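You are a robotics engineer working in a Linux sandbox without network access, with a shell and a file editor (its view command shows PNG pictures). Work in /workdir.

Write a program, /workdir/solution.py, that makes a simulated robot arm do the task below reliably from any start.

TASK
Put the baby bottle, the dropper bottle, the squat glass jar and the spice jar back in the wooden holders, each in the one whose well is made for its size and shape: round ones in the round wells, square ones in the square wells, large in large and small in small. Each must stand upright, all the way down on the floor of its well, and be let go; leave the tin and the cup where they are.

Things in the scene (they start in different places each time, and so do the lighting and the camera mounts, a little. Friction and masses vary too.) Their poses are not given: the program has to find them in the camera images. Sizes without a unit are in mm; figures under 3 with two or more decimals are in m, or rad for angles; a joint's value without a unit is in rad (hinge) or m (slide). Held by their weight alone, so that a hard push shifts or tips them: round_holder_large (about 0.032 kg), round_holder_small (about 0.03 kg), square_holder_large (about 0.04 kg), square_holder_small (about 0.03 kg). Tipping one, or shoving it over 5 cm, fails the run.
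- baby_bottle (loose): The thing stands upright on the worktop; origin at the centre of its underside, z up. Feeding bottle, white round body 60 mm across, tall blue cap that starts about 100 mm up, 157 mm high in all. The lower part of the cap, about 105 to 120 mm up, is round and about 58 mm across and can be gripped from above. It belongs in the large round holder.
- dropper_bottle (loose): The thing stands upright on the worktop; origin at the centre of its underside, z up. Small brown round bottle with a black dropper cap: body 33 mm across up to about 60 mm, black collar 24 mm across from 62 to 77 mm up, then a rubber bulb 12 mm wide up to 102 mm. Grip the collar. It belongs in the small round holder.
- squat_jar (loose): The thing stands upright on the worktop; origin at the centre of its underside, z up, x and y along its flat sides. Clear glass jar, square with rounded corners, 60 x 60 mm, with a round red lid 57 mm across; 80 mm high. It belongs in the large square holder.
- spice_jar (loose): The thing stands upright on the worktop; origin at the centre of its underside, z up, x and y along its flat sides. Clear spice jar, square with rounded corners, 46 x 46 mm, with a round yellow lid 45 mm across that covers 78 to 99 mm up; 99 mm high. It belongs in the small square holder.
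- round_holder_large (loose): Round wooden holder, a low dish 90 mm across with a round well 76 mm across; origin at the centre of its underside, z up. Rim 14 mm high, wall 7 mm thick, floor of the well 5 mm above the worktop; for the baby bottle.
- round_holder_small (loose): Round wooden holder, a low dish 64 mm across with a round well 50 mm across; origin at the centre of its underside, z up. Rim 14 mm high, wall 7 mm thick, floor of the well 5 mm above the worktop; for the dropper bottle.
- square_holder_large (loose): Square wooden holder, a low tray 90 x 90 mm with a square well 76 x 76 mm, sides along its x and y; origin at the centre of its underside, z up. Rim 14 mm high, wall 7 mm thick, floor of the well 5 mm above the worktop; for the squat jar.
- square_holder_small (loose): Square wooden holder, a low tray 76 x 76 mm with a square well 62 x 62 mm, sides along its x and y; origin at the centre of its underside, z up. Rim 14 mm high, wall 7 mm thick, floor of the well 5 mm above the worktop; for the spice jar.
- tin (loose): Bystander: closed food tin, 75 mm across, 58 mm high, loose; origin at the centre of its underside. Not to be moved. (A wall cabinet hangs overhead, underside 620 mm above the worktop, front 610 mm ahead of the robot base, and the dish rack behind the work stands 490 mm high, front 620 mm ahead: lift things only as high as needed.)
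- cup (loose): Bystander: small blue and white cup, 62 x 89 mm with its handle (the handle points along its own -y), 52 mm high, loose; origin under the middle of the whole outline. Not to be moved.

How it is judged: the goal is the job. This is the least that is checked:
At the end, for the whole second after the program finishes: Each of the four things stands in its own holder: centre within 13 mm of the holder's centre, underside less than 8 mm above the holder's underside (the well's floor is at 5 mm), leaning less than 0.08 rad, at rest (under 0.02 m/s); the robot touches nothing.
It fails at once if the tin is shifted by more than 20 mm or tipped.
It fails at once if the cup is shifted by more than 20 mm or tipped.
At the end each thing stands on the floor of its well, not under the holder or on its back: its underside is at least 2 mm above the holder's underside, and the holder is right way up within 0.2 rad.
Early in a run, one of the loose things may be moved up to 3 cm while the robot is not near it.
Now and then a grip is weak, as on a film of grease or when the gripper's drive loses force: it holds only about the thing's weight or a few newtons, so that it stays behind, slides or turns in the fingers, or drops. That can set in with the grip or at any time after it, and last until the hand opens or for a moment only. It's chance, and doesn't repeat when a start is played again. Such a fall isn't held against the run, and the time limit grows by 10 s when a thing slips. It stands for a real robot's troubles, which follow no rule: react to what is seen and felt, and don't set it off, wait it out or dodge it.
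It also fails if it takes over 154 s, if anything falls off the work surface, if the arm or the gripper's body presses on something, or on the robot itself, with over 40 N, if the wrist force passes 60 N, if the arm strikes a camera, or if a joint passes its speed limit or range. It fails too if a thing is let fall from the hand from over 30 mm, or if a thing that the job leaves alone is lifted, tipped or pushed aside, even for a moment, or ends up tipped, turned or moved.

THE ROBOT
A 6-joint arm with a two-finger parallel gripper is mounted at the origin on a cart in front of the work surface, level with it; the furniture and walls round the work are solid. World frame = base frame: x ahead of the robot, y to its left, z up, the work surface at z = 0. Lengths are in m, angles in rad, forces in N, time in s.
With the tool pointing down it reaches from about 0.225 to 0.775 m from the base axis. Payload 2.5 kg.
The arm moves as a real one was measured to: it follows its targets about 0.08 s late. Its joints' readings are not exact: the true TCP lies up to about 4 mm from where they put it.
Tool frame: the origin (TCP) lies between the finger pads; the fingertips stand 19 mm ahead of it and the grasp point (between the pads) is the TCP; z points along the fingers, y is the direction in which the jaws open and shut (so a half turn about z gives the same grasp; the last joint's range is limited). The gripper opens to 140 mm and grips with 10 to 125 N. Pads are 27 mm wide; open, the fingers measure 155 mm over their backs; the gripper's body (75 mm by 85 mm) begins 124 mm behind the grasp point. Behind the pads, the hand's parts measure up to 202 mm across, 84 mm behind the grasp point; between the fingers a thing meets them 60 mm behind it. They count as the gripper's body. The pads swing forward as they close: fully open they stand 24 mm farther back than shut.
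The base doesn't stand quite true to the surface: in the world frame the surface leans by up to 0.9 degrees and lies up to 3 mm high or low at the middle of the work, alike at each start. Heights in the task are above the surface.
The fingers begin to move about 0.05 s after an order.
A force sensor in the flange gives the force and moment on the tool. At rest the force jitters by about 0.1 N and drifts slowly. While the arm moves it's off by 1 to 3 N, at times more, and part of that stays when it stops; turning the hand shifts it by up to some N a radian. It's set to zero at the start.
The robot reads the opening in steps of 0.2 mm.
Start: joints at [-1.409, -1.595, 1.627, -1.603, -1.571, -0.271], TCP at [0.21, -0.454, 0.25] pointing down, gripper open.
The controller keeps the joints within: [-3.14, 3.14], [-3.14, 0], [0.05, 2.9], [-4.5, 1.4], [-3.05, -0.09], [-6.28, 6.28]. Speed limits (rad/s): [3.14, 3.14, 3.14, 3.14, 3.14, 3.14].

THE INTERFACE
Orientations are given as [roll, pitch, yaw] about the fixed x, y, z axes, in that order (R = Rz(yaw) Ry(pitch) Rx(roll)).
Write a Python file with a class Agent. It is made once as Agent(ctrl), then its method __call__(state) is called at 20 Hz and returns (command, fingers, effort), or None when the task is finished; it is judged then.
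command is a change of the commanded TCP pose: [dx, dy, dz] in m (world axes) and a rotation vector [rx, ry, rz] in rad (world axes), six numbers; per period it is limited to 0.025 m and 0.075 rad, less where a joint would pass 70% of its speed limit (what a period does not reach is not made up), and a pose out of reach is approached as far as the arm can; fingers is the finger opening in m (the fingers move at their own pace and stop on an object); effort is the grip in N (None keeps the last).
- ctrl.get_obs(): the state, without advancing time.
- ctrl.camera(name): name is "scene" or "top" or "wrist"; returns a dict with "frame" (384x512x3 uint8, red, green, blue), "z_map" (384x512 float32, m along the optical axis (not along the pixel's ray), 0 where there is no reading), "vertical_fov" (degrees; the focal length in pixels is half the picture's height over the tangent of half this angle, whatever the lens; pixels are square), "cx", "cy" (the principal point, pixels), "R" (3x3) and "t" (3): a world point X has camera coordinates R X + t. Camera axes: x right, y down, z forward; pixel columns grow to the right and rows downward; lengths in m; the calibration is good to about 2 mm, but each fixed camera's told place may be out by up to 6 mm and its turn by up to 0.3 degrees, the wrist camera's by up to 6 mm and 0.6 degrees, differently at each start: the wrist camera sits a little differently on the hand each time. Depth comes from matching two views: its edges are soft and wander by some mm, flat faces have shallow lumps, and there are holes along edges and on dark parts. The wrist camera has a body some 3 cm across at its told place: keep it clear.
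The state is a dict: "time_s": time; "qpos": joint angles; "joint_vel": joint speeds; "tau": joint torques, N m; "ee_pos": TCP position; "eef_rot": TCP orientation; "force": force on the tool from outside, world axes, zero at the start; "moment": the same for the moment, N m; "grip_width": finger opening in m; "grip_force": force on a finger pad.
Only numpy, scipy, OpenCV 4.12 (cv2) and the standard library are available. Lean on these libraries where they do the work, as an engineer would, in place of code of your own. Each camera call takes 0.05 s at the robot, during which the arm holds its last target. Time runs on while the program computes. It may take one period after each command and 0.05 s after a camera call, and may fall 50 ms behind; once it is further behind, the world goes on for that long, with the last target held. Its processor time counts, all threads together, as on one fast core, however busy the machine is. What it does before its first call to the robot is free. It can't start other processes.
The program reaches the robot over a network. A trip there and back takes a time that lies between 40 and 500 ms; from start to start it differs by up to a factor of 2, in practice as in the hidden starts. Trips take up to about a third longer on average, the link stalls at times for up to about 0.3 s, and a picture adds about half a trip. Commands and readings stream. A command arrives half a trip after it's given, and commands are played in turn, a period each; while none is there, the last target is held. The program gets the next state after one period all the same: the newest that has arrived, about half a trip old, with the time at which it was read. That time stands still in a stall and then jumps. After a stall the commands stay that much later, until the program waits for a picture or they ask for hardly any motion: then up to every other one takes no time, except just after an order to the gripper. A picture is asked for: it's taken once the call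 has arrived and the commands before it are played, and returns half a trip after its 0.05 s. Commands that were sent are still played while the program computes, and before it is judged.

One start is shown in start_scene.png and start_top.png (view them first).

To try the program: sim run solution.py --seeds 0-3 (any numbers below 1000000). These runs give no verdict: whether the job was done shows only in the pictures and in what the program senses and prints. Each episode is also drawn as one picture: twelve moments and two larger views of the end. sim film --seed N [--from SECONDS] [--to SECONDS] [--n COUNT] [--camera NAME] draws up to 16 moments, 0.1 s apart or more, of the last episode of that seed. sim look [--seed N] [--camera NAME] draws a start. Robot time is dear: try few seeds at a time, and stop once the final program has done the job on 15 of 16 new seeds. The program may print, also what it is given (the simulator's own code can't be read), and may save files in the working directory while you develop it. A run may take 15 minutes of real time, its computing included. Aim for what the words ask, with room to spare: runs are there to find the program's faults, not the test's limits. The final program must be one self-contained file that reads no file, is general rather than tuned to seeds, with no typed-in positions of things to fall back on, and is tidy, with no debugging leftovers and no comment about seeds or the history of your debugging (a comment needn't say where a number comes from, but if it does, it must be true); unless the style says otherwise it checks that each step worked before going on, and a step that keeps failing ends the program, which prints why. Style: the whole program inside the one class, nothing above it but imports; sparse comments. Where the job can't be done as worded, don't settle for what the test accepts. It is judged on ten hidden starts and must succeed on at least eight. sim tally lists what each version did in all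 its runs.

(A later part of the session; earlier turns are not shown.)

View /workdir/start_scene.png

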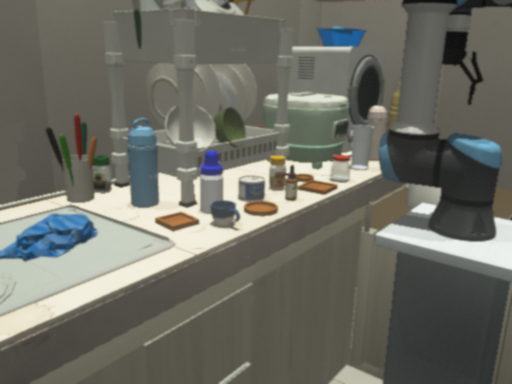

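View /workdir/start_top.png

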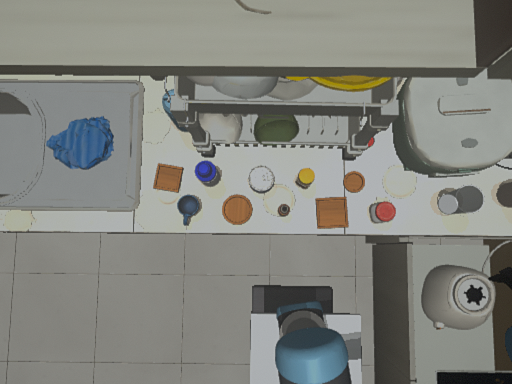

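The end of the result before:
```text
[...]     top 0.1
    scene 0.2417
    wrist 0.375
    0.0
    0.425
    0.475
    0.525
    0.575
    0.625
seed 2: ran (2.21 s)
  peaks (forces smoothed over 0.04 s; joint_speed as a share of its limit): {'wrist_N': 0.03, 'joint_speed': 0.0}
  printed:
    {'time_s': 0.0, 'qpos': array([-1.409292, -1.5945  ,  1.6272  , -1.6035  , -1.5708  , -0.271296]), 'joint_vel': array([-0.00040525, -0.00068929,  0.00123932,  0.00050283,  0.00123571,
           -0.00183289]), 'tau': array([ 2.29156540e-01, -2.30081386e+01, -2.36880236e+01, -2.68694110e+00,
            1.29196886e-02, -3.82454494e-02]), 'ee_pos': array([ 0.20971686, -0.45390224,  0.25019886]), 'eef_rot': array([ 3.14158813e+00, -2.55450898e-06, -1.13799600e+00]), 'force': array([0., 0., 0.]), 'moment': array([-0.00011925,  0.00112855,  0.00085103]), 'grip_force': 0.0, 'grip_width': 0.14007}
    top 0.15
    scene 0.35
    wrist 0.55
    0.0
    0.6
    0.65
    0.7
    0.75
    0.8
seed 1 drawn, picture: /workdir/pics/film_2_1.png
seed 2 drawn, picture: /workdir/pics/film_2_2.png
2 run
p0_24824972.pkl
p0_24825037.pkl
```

```bash
cd /workdir; cat > u.py <<'E'
import numpy as np, pickle, cv2, glob
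from scipy.spatial.transform import Rotation as Ro
np.set_printoptions(precision=4,suppress=True,linewidth=160)
def cloud(c):
    z=c['z_map'];h,w=z.shape;f=h/2/np.tan(np.radians(c['vertical_fov'])/2)
    v,u=np.mgrid[:h,:w]
    P=np.stack([(u-c['cx'])/f*z,(v-c['cy'])/f*z,z],-1)
    return (P-c['t'])@np.array(c['R'])
def hm(c,lo=-.02,hi=.18):
    P=cloud(c);im=cv2.applyColorMap(np.clip((P[...,2]-lo)/(hi-lo)*255,0,255).astype(np.uint8),cv2.COLORMAP_TURBO);im[c['z_map']==0]=0
    return im
E
python3 -c "
from u import *
for f in sorted(glob.glob('d/p0*')):
    d=pickle.load(open(f,'rb'));st=d['st'];Rt=Ro.from_euler('xyz',st['eef_rot']).as_matrix()
    for k in ('top','scene','wrist'):
        c=d[k];R=np.array(c['R']);p=-R.T@c['t'];print(k,c['vertical_fov'],c['cx'],c['cy'],p);print(R)
    print('in tool',Rt.T@(p-st['ee_pos']));print(R@Rt)
c=d['top']
cv2.imwrite('m.png',np.vstack([cv2.resize(i[90:260,110:512],None,fx=4,fy=4,interpolation=cv2.INTER_NEAREST) for i in (c['frame'][...,::-1],hm(c),hm(c,0,.6))]))
P=cloud(c)
for (u,v) in [(140,220),(400,220),(135,170),(400,160),(256,232),(256,150),(450,200),(445,195),(470,140),(430,150),(460,295),(200,100),(270,100),(270,104),(510,190)]: print(u,v,P[v,u])
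"
```

View /workdir/m.png

```text
top 45.033353651145255 262.52900700158295 193.32780079841837 [0.3489 0.1253 1.3378]
[[-0.0192 -0.9997  0.0124]
 [-0.9954  0.018  -0.094 ]
 [ 0.0938 -0.0142 -0.9955]]
scene 43.694869426846715 262.13449010938024 190.52337672118472 [-0.2483  1.155   0.3699]
[[-0.8034 -0.5954  0.001 ]
 [-0.1553  0.2079 -0.9657]
 [ 0.5748 -0.776  -0.2595]]
wrist 55.99455663753491 249.73063565411454 193.05857699412968 [ 0.2502 -0.5142  0.455 ]
[[-0.9071 -0.4208  0.0002]
 [-0.4114  0.8868  0.2105]
 [-0.0888  0.1908 -0.9776]]
in tool [ 0.0717 -0.0115 -0.2048]
[[ 0.0016  1.     -0.0002]
 [-0.9776  0.0015 -0.2105]
 [-0.2105  0.0005  0.9776]]
top 45.033353651145255 262.52900700158295 193.32780079841837 [0.3352 0.118  1.3668]
[[-0.0293 -0.9996  0.0014]
 [-0.993   0.0289 -0.1149]
 [ 0.1148 -0.0048 -0.9934]]
scene 43.694869426846715 262.13449010938024 190.52337672118472 [-0.2691  1.1364  0.376 ]
[[-0.8087 -0.5881  0.0082]
 [-0.1614  0.2084 -0.9646]
 [ 0.5656 -0.7814 -0.2635]]
wrist 55.99455663753491 249.73063565411454 193.05857699412968 [ 0.2502 -0.5142  0.455 ]
[[-0.9071 -0.4208  0.0002]
 [-0.4114  0.8868  0.2105]
 [-0.0888  0.1908 -0.9776]]
in tool [ 0.0717 -0.0115 -0.2048]
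[[ 0.0016  1.     -0.0002]
 [-0.9776  0.0015 -0.2105]
 [-0.2105  0.0005  0.9776]]
140 220 [0.4242 0.474  0.0042]
400 220 [ 0.4017 -0.2901  0.0061]
135 170 [0.573  0.4882 0.0071]
400 160 [ 0.5739 -0.2902  0.0426]
256 232 [0.3352 0.118  1.3668]
256 150 [0.6235 0.1272 0.0053]
450 200 [ 0.4474 -0.3997  0.1078]
445 195 [ 0.4608 -0.3845  0.1142]
470 140 [ 0.5797 -0.3982  0.2577]
430 150 [ 0.5595 -0.3019  0.2489]
460 295 [ 0.1849 -0.4334  0.0448]
200 100 [0.6313 0.2335 0.4655]
270 100 [0.6288 0.093  0.4607]
270 104 [0.6301 0.0925 0.43  ]
510 190 [ 0.4719 -0.5756  0.0907]
```

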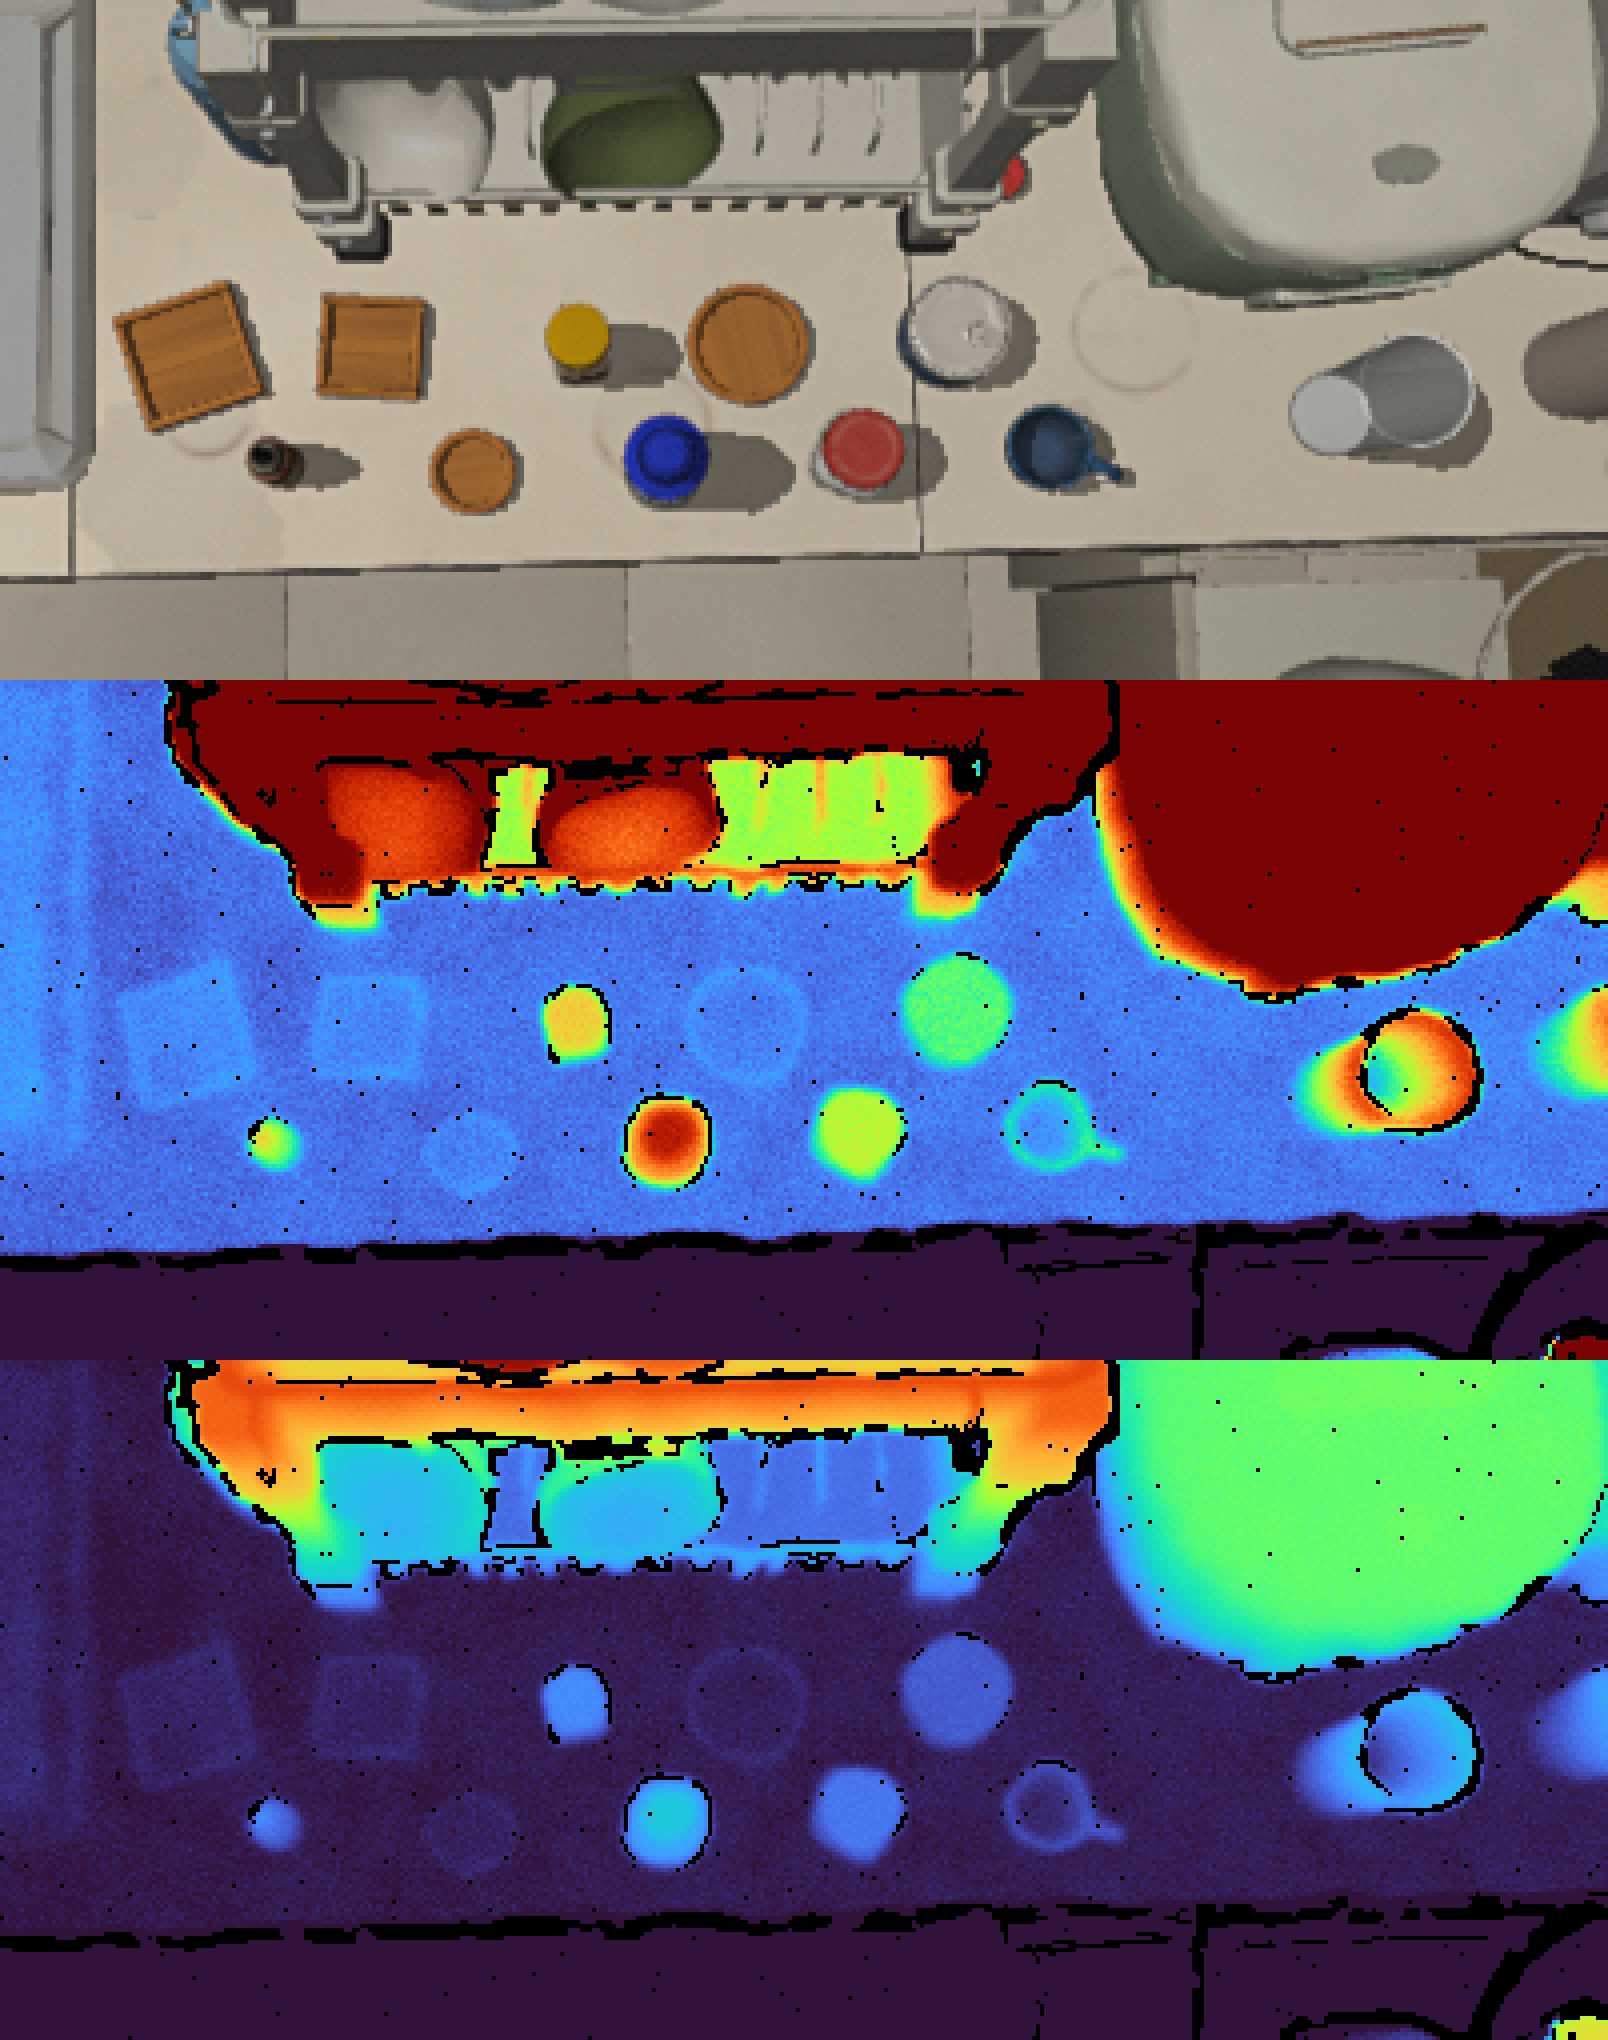

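```bash
cd /workdir; cat > probe1.py <<'E'
import numpy as np, pickle, time
from scipy.spatial.transform import Rotation as Ro
class Agent:
    def __init__(s, ctrl):
        s.c=ctrl; s.g=s.run(); s.w=0.14; s.log=[]
    def __call__(s, st):
        s.st=st; s.log.append(st)
        try: d=next(s.g)
        except StopIteration: return None
        return d,s.w,None
    def move(s,p,yaw):
        d=np.r_[np.array(p)-s.p,0,0,yaw-s.yaw]
        n=int(max(np.linalg.norm(d[:3])/0.3*1.57,abs(d[5])/1.3*1.57,.4)*20)+1
        a=np.diff(.5-.5*np.cos(np.linspace(0,np.pi,n+1)))
        for k in a: yield d*k
        s.p=np.array(p,float);s.yaw=yaw
        for k in range(10): yield np.zeros(6)
        print(s.st['time_s'],(s.st['ee_pos']-s.p).round(4),s.st['eef_rot'].round(4),s.st['force'].round(1))
    def run(s):
        s.p=s.st['ee_pos'].copy(); s.yaw=s.st['eef_rot'][2]
        out=[]
        def shot(k):
            c=s.c.camera(k);c['st']=s.c.get_obs();c['name']=k;out.append(c)
        shot('top');shot('scene')
        pi=np.pi
        for p,y in [((.42,-.12,.24),-pi/2),((.46,-.1,.22),-pi),((.46,.05,.22),-pi),((.46,.12,.22),-pi/2),((.46,.12,.22),-pi),((.46,.12,.22),-1.5*pi),((.46,.24,.22),-pi),((.46,.38,.22),-pi)]:
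            yield from s.move(p,y)
            shot('wrist')
        yield from s.move((.40,.3,.22),-pi*1.25+.0)
        for w in (.14,.09,.06,.024,0):
            s.w=w
            for k in range(20): yield np.zeros(6)
            shot('wrist');shot('scene')
        pickle.dump((out,s.log),open('d/p1_%d.pkl'%int(time.time()*1000%1e8),'wb'))
E
sim run probe1.py --seeds 3-4; ls d
python3 -c "
from u import *
f=sorted(glob.glob('d/p1*'))[0]
o,l=pickle.load(open(f,'rb'))
w=[c for c in o if c['name']=='wrist']
r=[np.hstack([c['frame'][...,::-1],hm(c)]) for c in w]
cv2.imwrite('m.png',np.vstack([np.hstack(r[k:k+2]) for k in (0,2,4,6)]))
s=[c for c in o if c['name']=='scene'][1:]
cv2.imwrite('m2.png',np.vstack([np.hstack([c['frame'][...,::-1] for c in s[:4]]),np.hstack([c['frame'][...,::-1] for c in w[8:12]])]))
"
```

View /workdir/m.png

View /workdir/m2.png

```text
seed 3: ran (28.67 s, 0.07 s of it while the program computed)
  peaks (forces smoothed over 0.04 s; joint_speed as a share of its limit): {'wrist_N': 1.56, 'joint_speed': 0.43}
  printed:
    2.9083 [-0.  0. -0.] [ 3.1416  0.     -1.5708] [-0.2 -0.9 -0.7]
    5.4917 [-0. -0. -0.] [ 3.1416 -0.     -3.1416] [-0.3 -2.9 -1.1]
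    6.9833 [-0.  0. -0.] [ 3.1416 -0.     -3.1416] [-0.8 -2.7 -0.2]
    9.575 [-0. -0. -0.] [ 3.1416 -0.     -1.5708] [-0.2 -1.  -0.5]
    12.1583 [-0. -0. -0.] [3.1416 0.     3.1416] [-0.7 -3.3 -1.2]
    14.7583 [-0.  0.  0.] [ 3.1416 -0.      1.5708] [-2.9 -2.6 -1. ]
    17.35 [-0.  0. -0.] [ 3.1416 -0.      3.1416] [-0.2 -2.8 -0.4]
    18.7917 [-0.  0. -0.] [ 3.1416 -0.     -3.1416] [-0.3 -3.3 -1.2]
    20.425 [ 0. -0.  0.] [3.1416 0.     2.3562] [-2.2 -3.  -0.9]
seed 4: ran (28.5 s)
  peaks (forces smoothed over 0.04 s; joint_speed as a share of its limit): {'wrist_N': 1.52, 'joint_speed': 0.43}
  printed:
    2.9167 [0. 0. 0.] [-3.1416 -0.     -1.5708] [-0.3  2.2 -0.1]
    5.5 [ 0.  0. -0.] [ 3.1416  0.     -3.1415] [3.2 6.4 0.5]
    7.025 [ 0.  0. -0.] [ 3.1416 -0.     -3.1416] [ 3.7  5.8 -0. ]
    9.6083 [ 0.  0. -0.] [ 3.1416 -0.     -1.5708] [-0.3  1.6  0.2]
    12.1833 [ 0.  0. -0.] [ 3.1416 -0.     -3.1416] [3.8 6.2 0.3]
    14.75 [0. 0. 0.] [ 3.1416 -0.      1.5708] [8.  3.3 0.1]
    17.3417 [ 0.  0. -0.] [ 3.1416 -0.     -3.1416] [2.5 6.6 0.1]
    18.775 [-0.  0. -0.] [ 3.1416 -0.     -3.1416] [3.  6.1 0.2]
    20.4 [ 0.  0. -0.] [ 3.1416 -0.      2.3562] [ 6.4  5.9 -0.1]
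seed 3 drawn, picture: /workdir/pics/film_4_3.png
seed 4 drawn, picture: /workdir/pics/film_4_4.png
2 run
p0_24824972.pkl
p0_24825037.pkl
p1_24982163.pkl
p1_24983402.pkl
```

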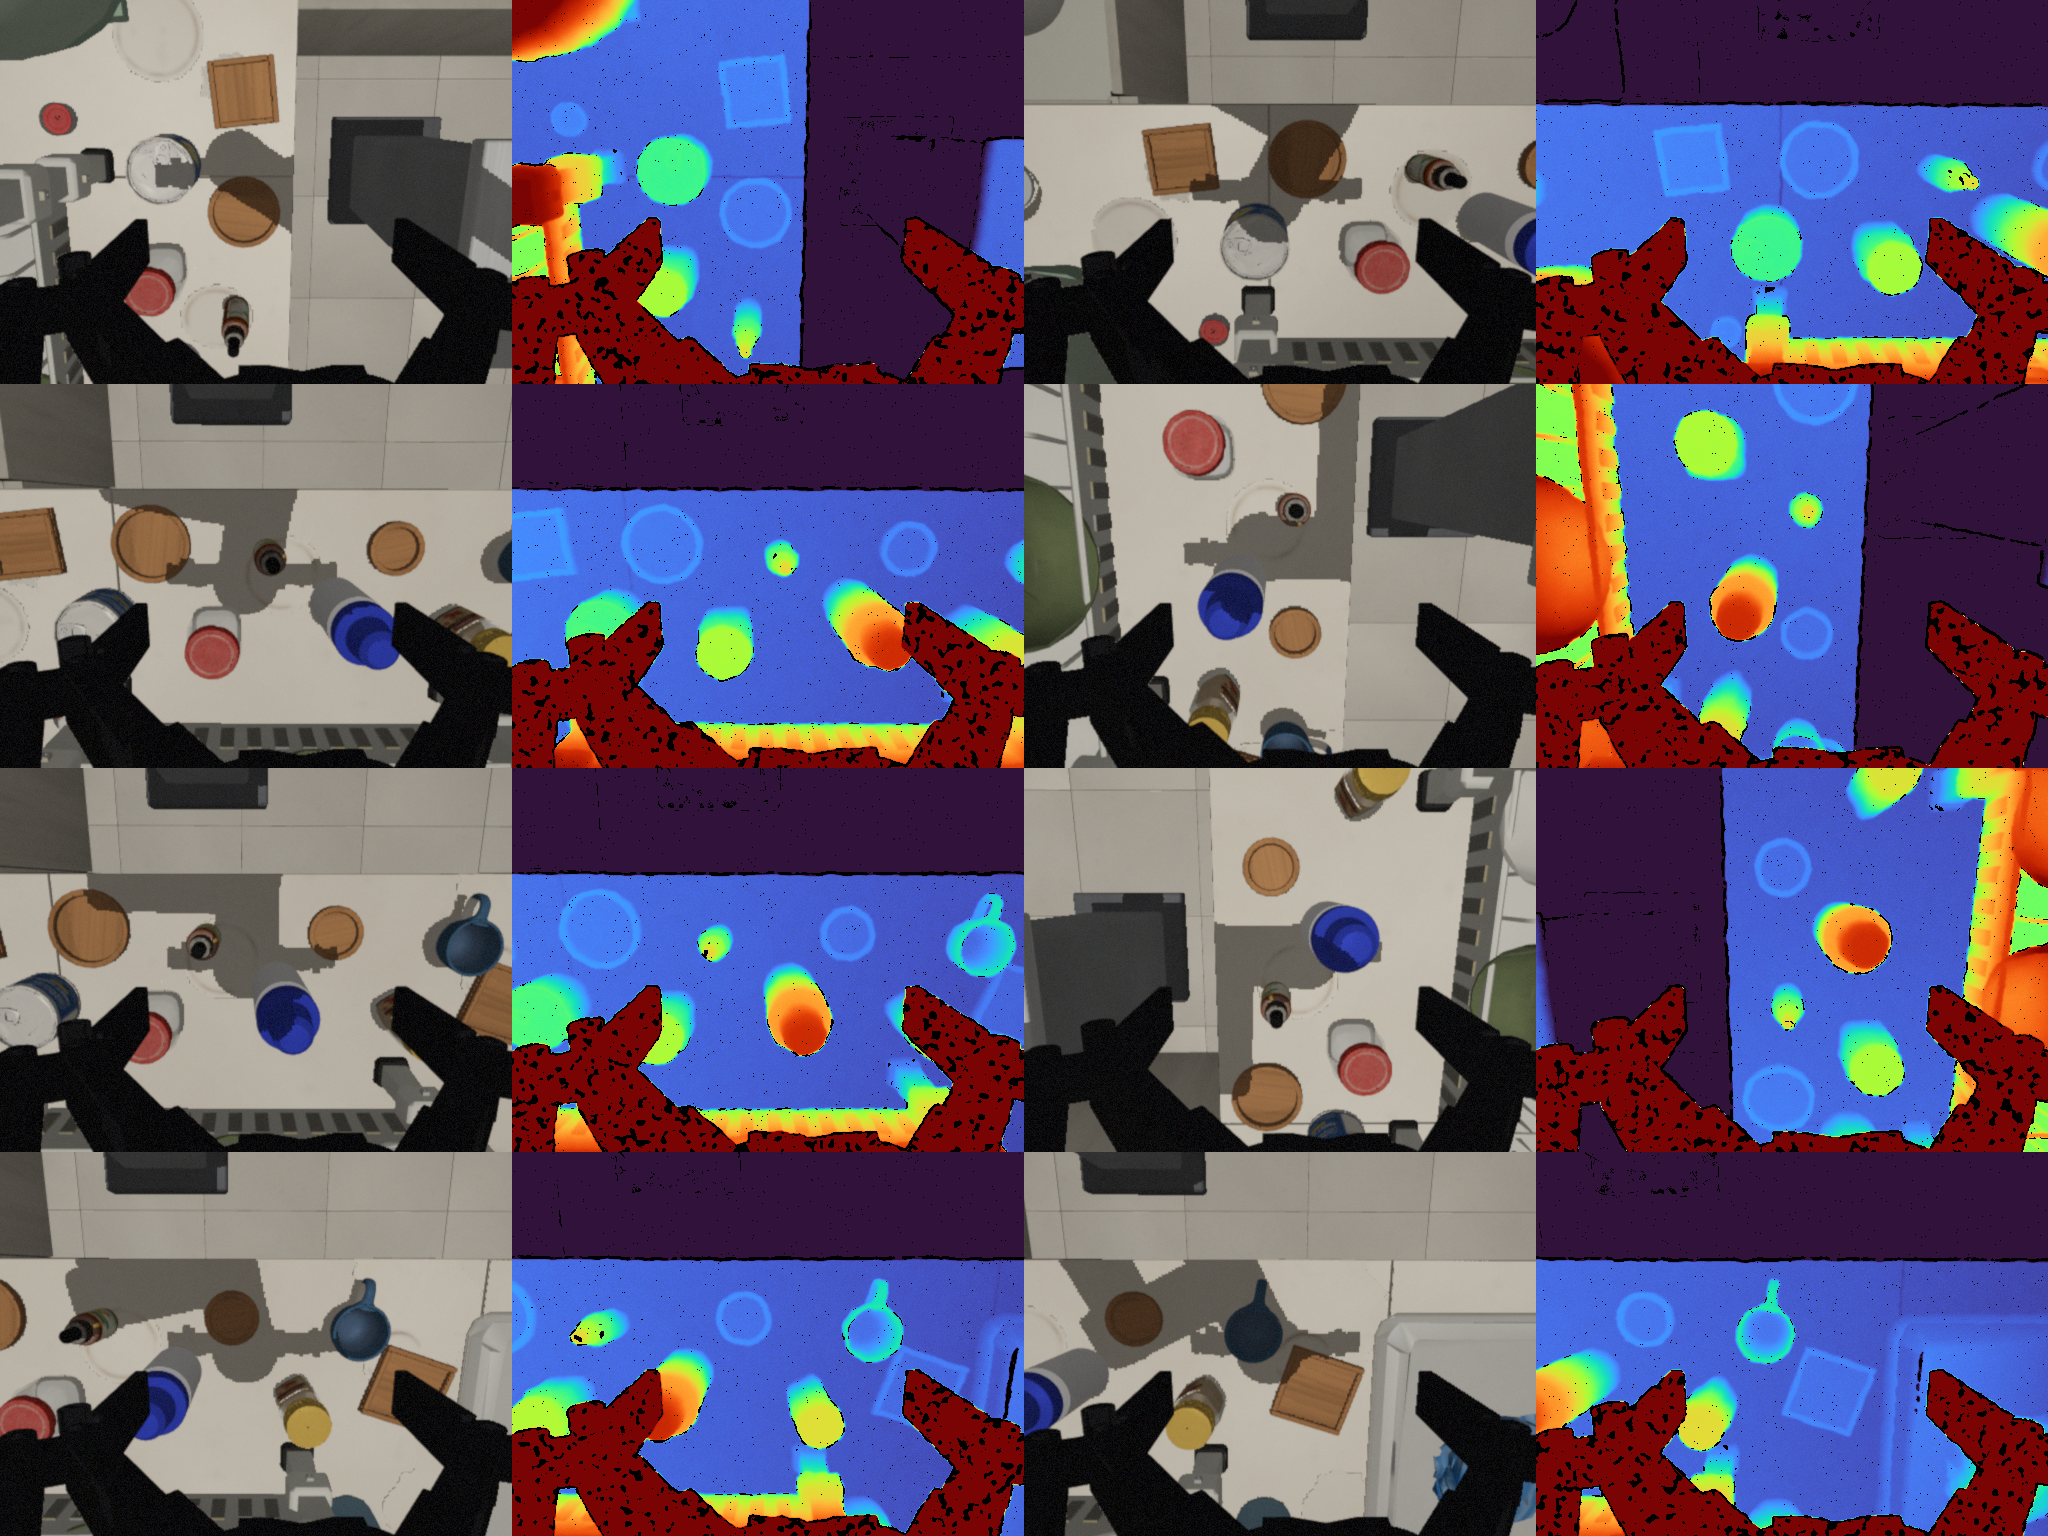

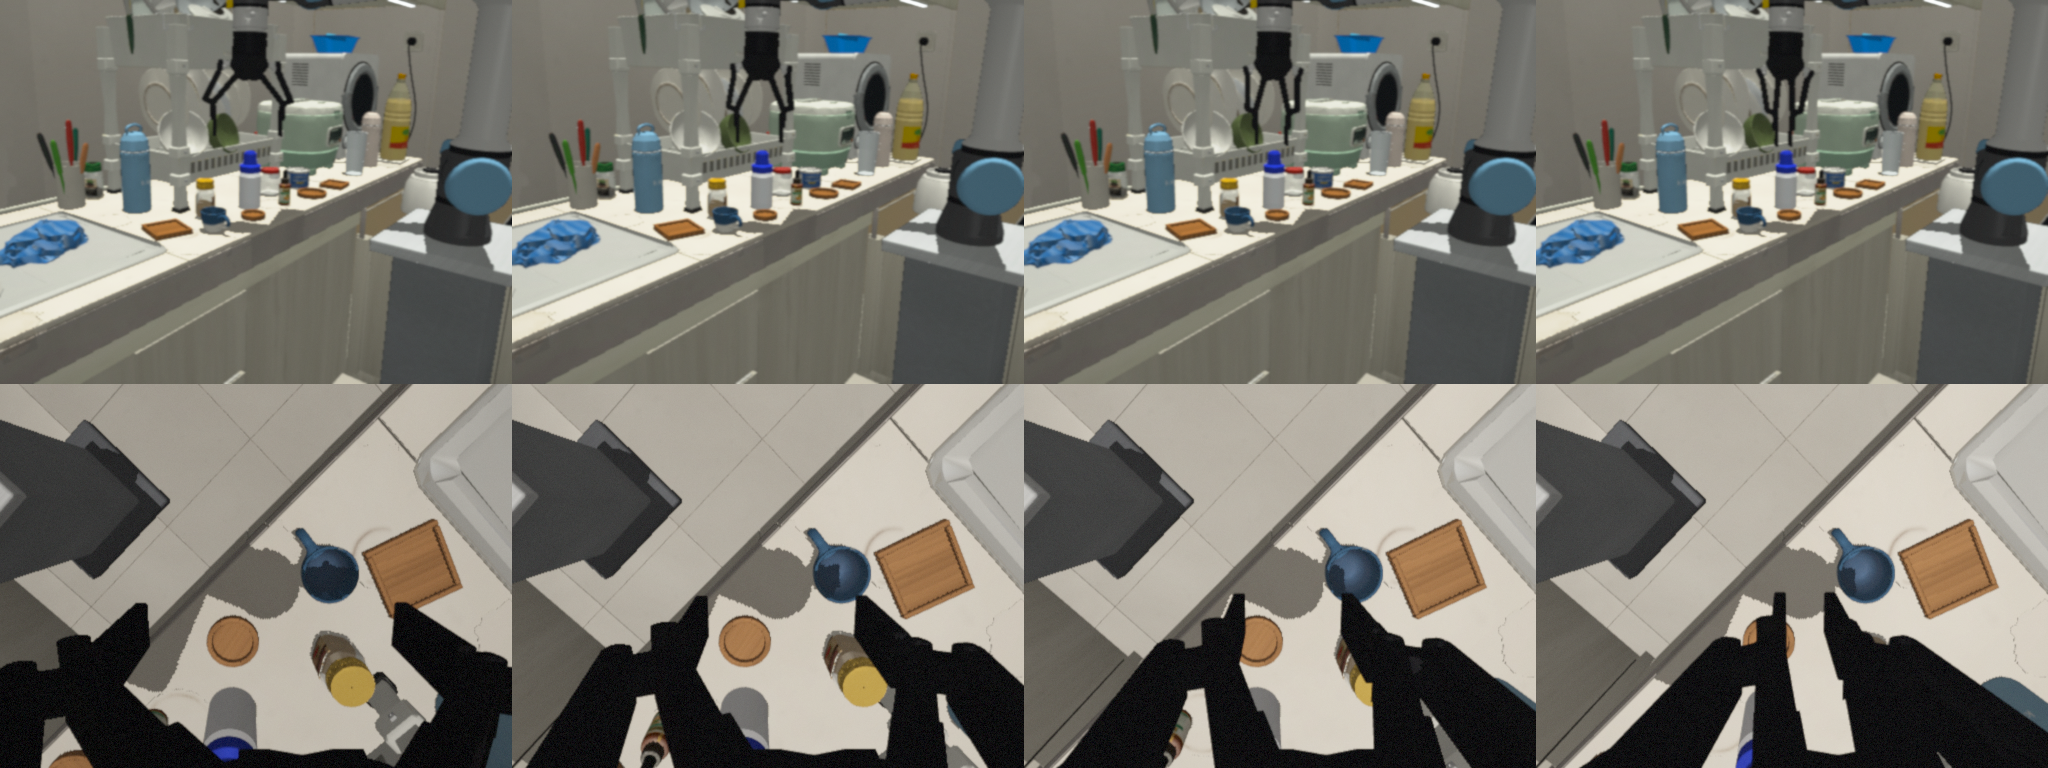

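```bash
cd /workdir; cat > a1.py <<'E'
from u import *
def plane(P):
    P=P.reshape(-1,3);m=(P[:,0]>.4)&(P[:,0]<.6)&(P[:,1]>-.28)&(P[:,1]<.47)&(abs(P[:,2])<.025);P=P[m]
    A=np.c_[P[:,0]-.49,P[:,1]-.12,np.ones(len(P))];k=np.array([0,0,np.median(P[:,2])])
    for t in (.008,.005,.003,.002,.002):
        i=abs(A@k-P[:,2])<t;k=np.linalg.lstsq(A[i],P[i,2],rcond=None)[0]
    return k,(A@k-P[:,2])[i].std()
rows=[]
for f in sorted(glob.glob('d/p1*')):
    o,l=pickle.load(open(f,'rb'))
    for c in o:
        if c['name']=='scene':continue
        P=cloud(c);k,s=plane(P);print(c['name'],c['st']['ee_pos'],round(c['st']['eef_rot'][2],2),k,round(s,4))
    for idx in ([3,4,6,8,9],[2,5,7]):
      im=np.zeros((300*2,900*2,3),np.uint8);zb=np.full(im.shape[:2],-1.)
      col=im.copy()
      for i in idx:
        c=o[i];P=cloud(c);k,_=plane(P);P=P.reshape(-1,3);h=P[:,2]-(k[0]*(P[:,0]-.49)+k[1]*(P[:,1]-.12)+k[2])
        r=((.66-P[:,0])*2000).astype(int);q=((.55-P[:,1])*2000).astype(int);m=(r>=0)&(r<600)&(q>=0)&(q<1800)&(h<.17)&(h>.009)
        cc=cv2.applyColorMap(np.clip(h[m]/.16*255,0,255).astype(np.uint8)[:,None],cv2.COLORMAP_TURBO)[:,0]
        im[r[m],q[m]]=cc
      rows.append(im)
    t=np.array([s['time_s'] for s in l]);w=np.array([s['grip_width'] for s in l]);print(np.c_[t,w,[s['grip_force'] for s in l]][-82:-55].T)
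cv2.imwrite('m.png',np.vstack(rows))
E
python3 a1.py
```

View /workdir/m.png

```text
top [ 0.2097 -0.4539  0.2502] -1.14 [-0.0005 -0.0094  0.0017] 0.0011
wrist [ 0.42 -0.12  0.24] -1.57 [-0.0027 -0.0098  0.0013] 0.0008
wrist [ 0.46 -0.1   0.22] -3.14 [-0.0056 -0.0165 -0.0001] 0.0008
wrist [0.46 0.05 0.22] 3.14 [-0.0037 -0.0183  0.0012] 0.0008
wrist [0.46 0.12 0.22] -1.57 [-0.0004 -0.0128  0.002 ] 0.0008
wrist [0.46 0.12 0.22] -3.14 [-0.0026 -0.0187  0.002 ] 0.0008
wrist [0.46 0.12 0.22] 1.57 [-0.0097 -0.0161  0.0018] 0.0008
wrist [0.46 0.24 0.22] 3.14 [-0.0017 -0.0187  0.0035] 0.0008
wrist [0.46 0.38 0.22] 3.14 [-0.     -0.0183  0.0054] 0.0008
wrist [0.4  0.3  0.22] 2.36 [-0.0047 -0.0181  0.0039] 0.0008
wrist [0.4  0.3  0.22] 2.36 [-0.0041 -0.018   0.0039] 0.0008
wrist [0.4  0.3  0.22] 2.36 [-0.0046 -0.0184  0.004 ] 0.0008
wrist [0.4  0.3  0.22] 2.36 [-0.0042 -0.0182  0.0039] 0.0008
wrist [0.4  0.3  0.22] 2.36 [-0.0046 -0.0177  0.0038] 0.0008
[[21.3833 21.4333 21.8583 21.9083 21.9583 22.0083 22.0583 22.1083 22.1583 22.2083 22.2583 22.3083 22.3583 22.4    22.4583 22.5083 22.5583 22.6083 22.6583
  22.7083 22.75   22.8083 23.225  23.275  23.325  23.375  23.425 ]
 [ 0.1401  0.1401  0.1401  0.1401  0.1378  0.126   0.1136  0.101   0.0909  0.0899  0.0899  0.0899  0.0899  0.0899  0.0899  0.0899  0.0899  0.0899  0.0899
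   0.0899  0.0899  0.0899  0.0899  0.0899  0.0876  0.0759  0.0635]
 [ 0.      0.      0.      0.      0.      0.      0.      0.      0.      0.      0.      0.      0.      0.      0.      0.      0.      0.      0.
   0.      0.      0.      0.      0.      0.      0.      0.    ]]
top [ 0.2097 -0.4539  0.2502] -1.14 [-0.0095 -0.0069 -0.0014] 0.0011
wrist [ 0.42 -0.12  0.24] -1.57 [-0.0057 -0.0099 -0.0075] 0.0008
wrist [ 0.46 -0.1   0.22] -3.14 [-0.0052 -0.0137 -0.008 ] 0.0008
wrist [0.46 0.05 0.22] -3.14 [-0.0033 -0.0156 -0.0072] 0.0008
wrist [0.46 0.12 0.22] -1.57 [-0.0032 -0.0124 -0.0066] 0.0008
wrist [0.46 0.12 0.22] -3.14 [-0.0026 -0.0159 -0.0066] 0.0008
wrist [0.46 0.12 0.22] 1.57 [-0.0063 -0.0162 -0.0067] 0.0008
wrist [0.46 0.24 0.22] -3.14 [-0.0012 -0.0158 -0.0053] 0.0008
wrist [0.46 0.38 0.22] -3.14 [ 0.0003 -0.0156 -0.0038] 0.0008
wrist [0.4  0.3  0.22] 2.36 [-0.0019 -0.0164 -0.0048] 0.0008
wrist [0.4  0.3  0.22] 2.36 [-0.0023 -0.0164 -0.0048] 0.0008
wrist [0.4  0.3  0.22] 2.36 [-0.0025 -0.0164 -0.0048] 0.0008
wrist [0.4  0.3  0.22] 2.36 [-0.0024 -0.0169 -0.0047] 0.0008
wrist [0.4  0.3  0.22] 2.36 [-0.003  -0.0157 -0.005 ] 0.0008
[[21.35   21.4    21.8083 21.8583 21.9083 21.95   22.0083 22.05   22.1    22.15   22.2083 22.25   22.3    22.35   22.4    22.4583 22.5083 22.55   22.6
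  22.65   22.7    22.7417 23.15   23.2    23.25   23.3    23.35  ]
 [ 0.1401  0.1401  0.1401  0.1401  0.1359  0.126   0.1113  0.101   0.0909  0.0899  0.0899  0.0899  0.0899  0.0899  0.0899  0.0899  0.0899  0.0899  0.0899
   0.0899  0.0899  0.0899  0.0899  0.0899  0.0876  0.0759  0.0635]
 [ 0.      0.      0.      0.      0.      0.      0.      0.      0.      0.      0.      0.      0.      0.      0.      0.      0.      0.      0.
   0.      0.      0.      0.      0.      0.      0.      0.    ]]
```

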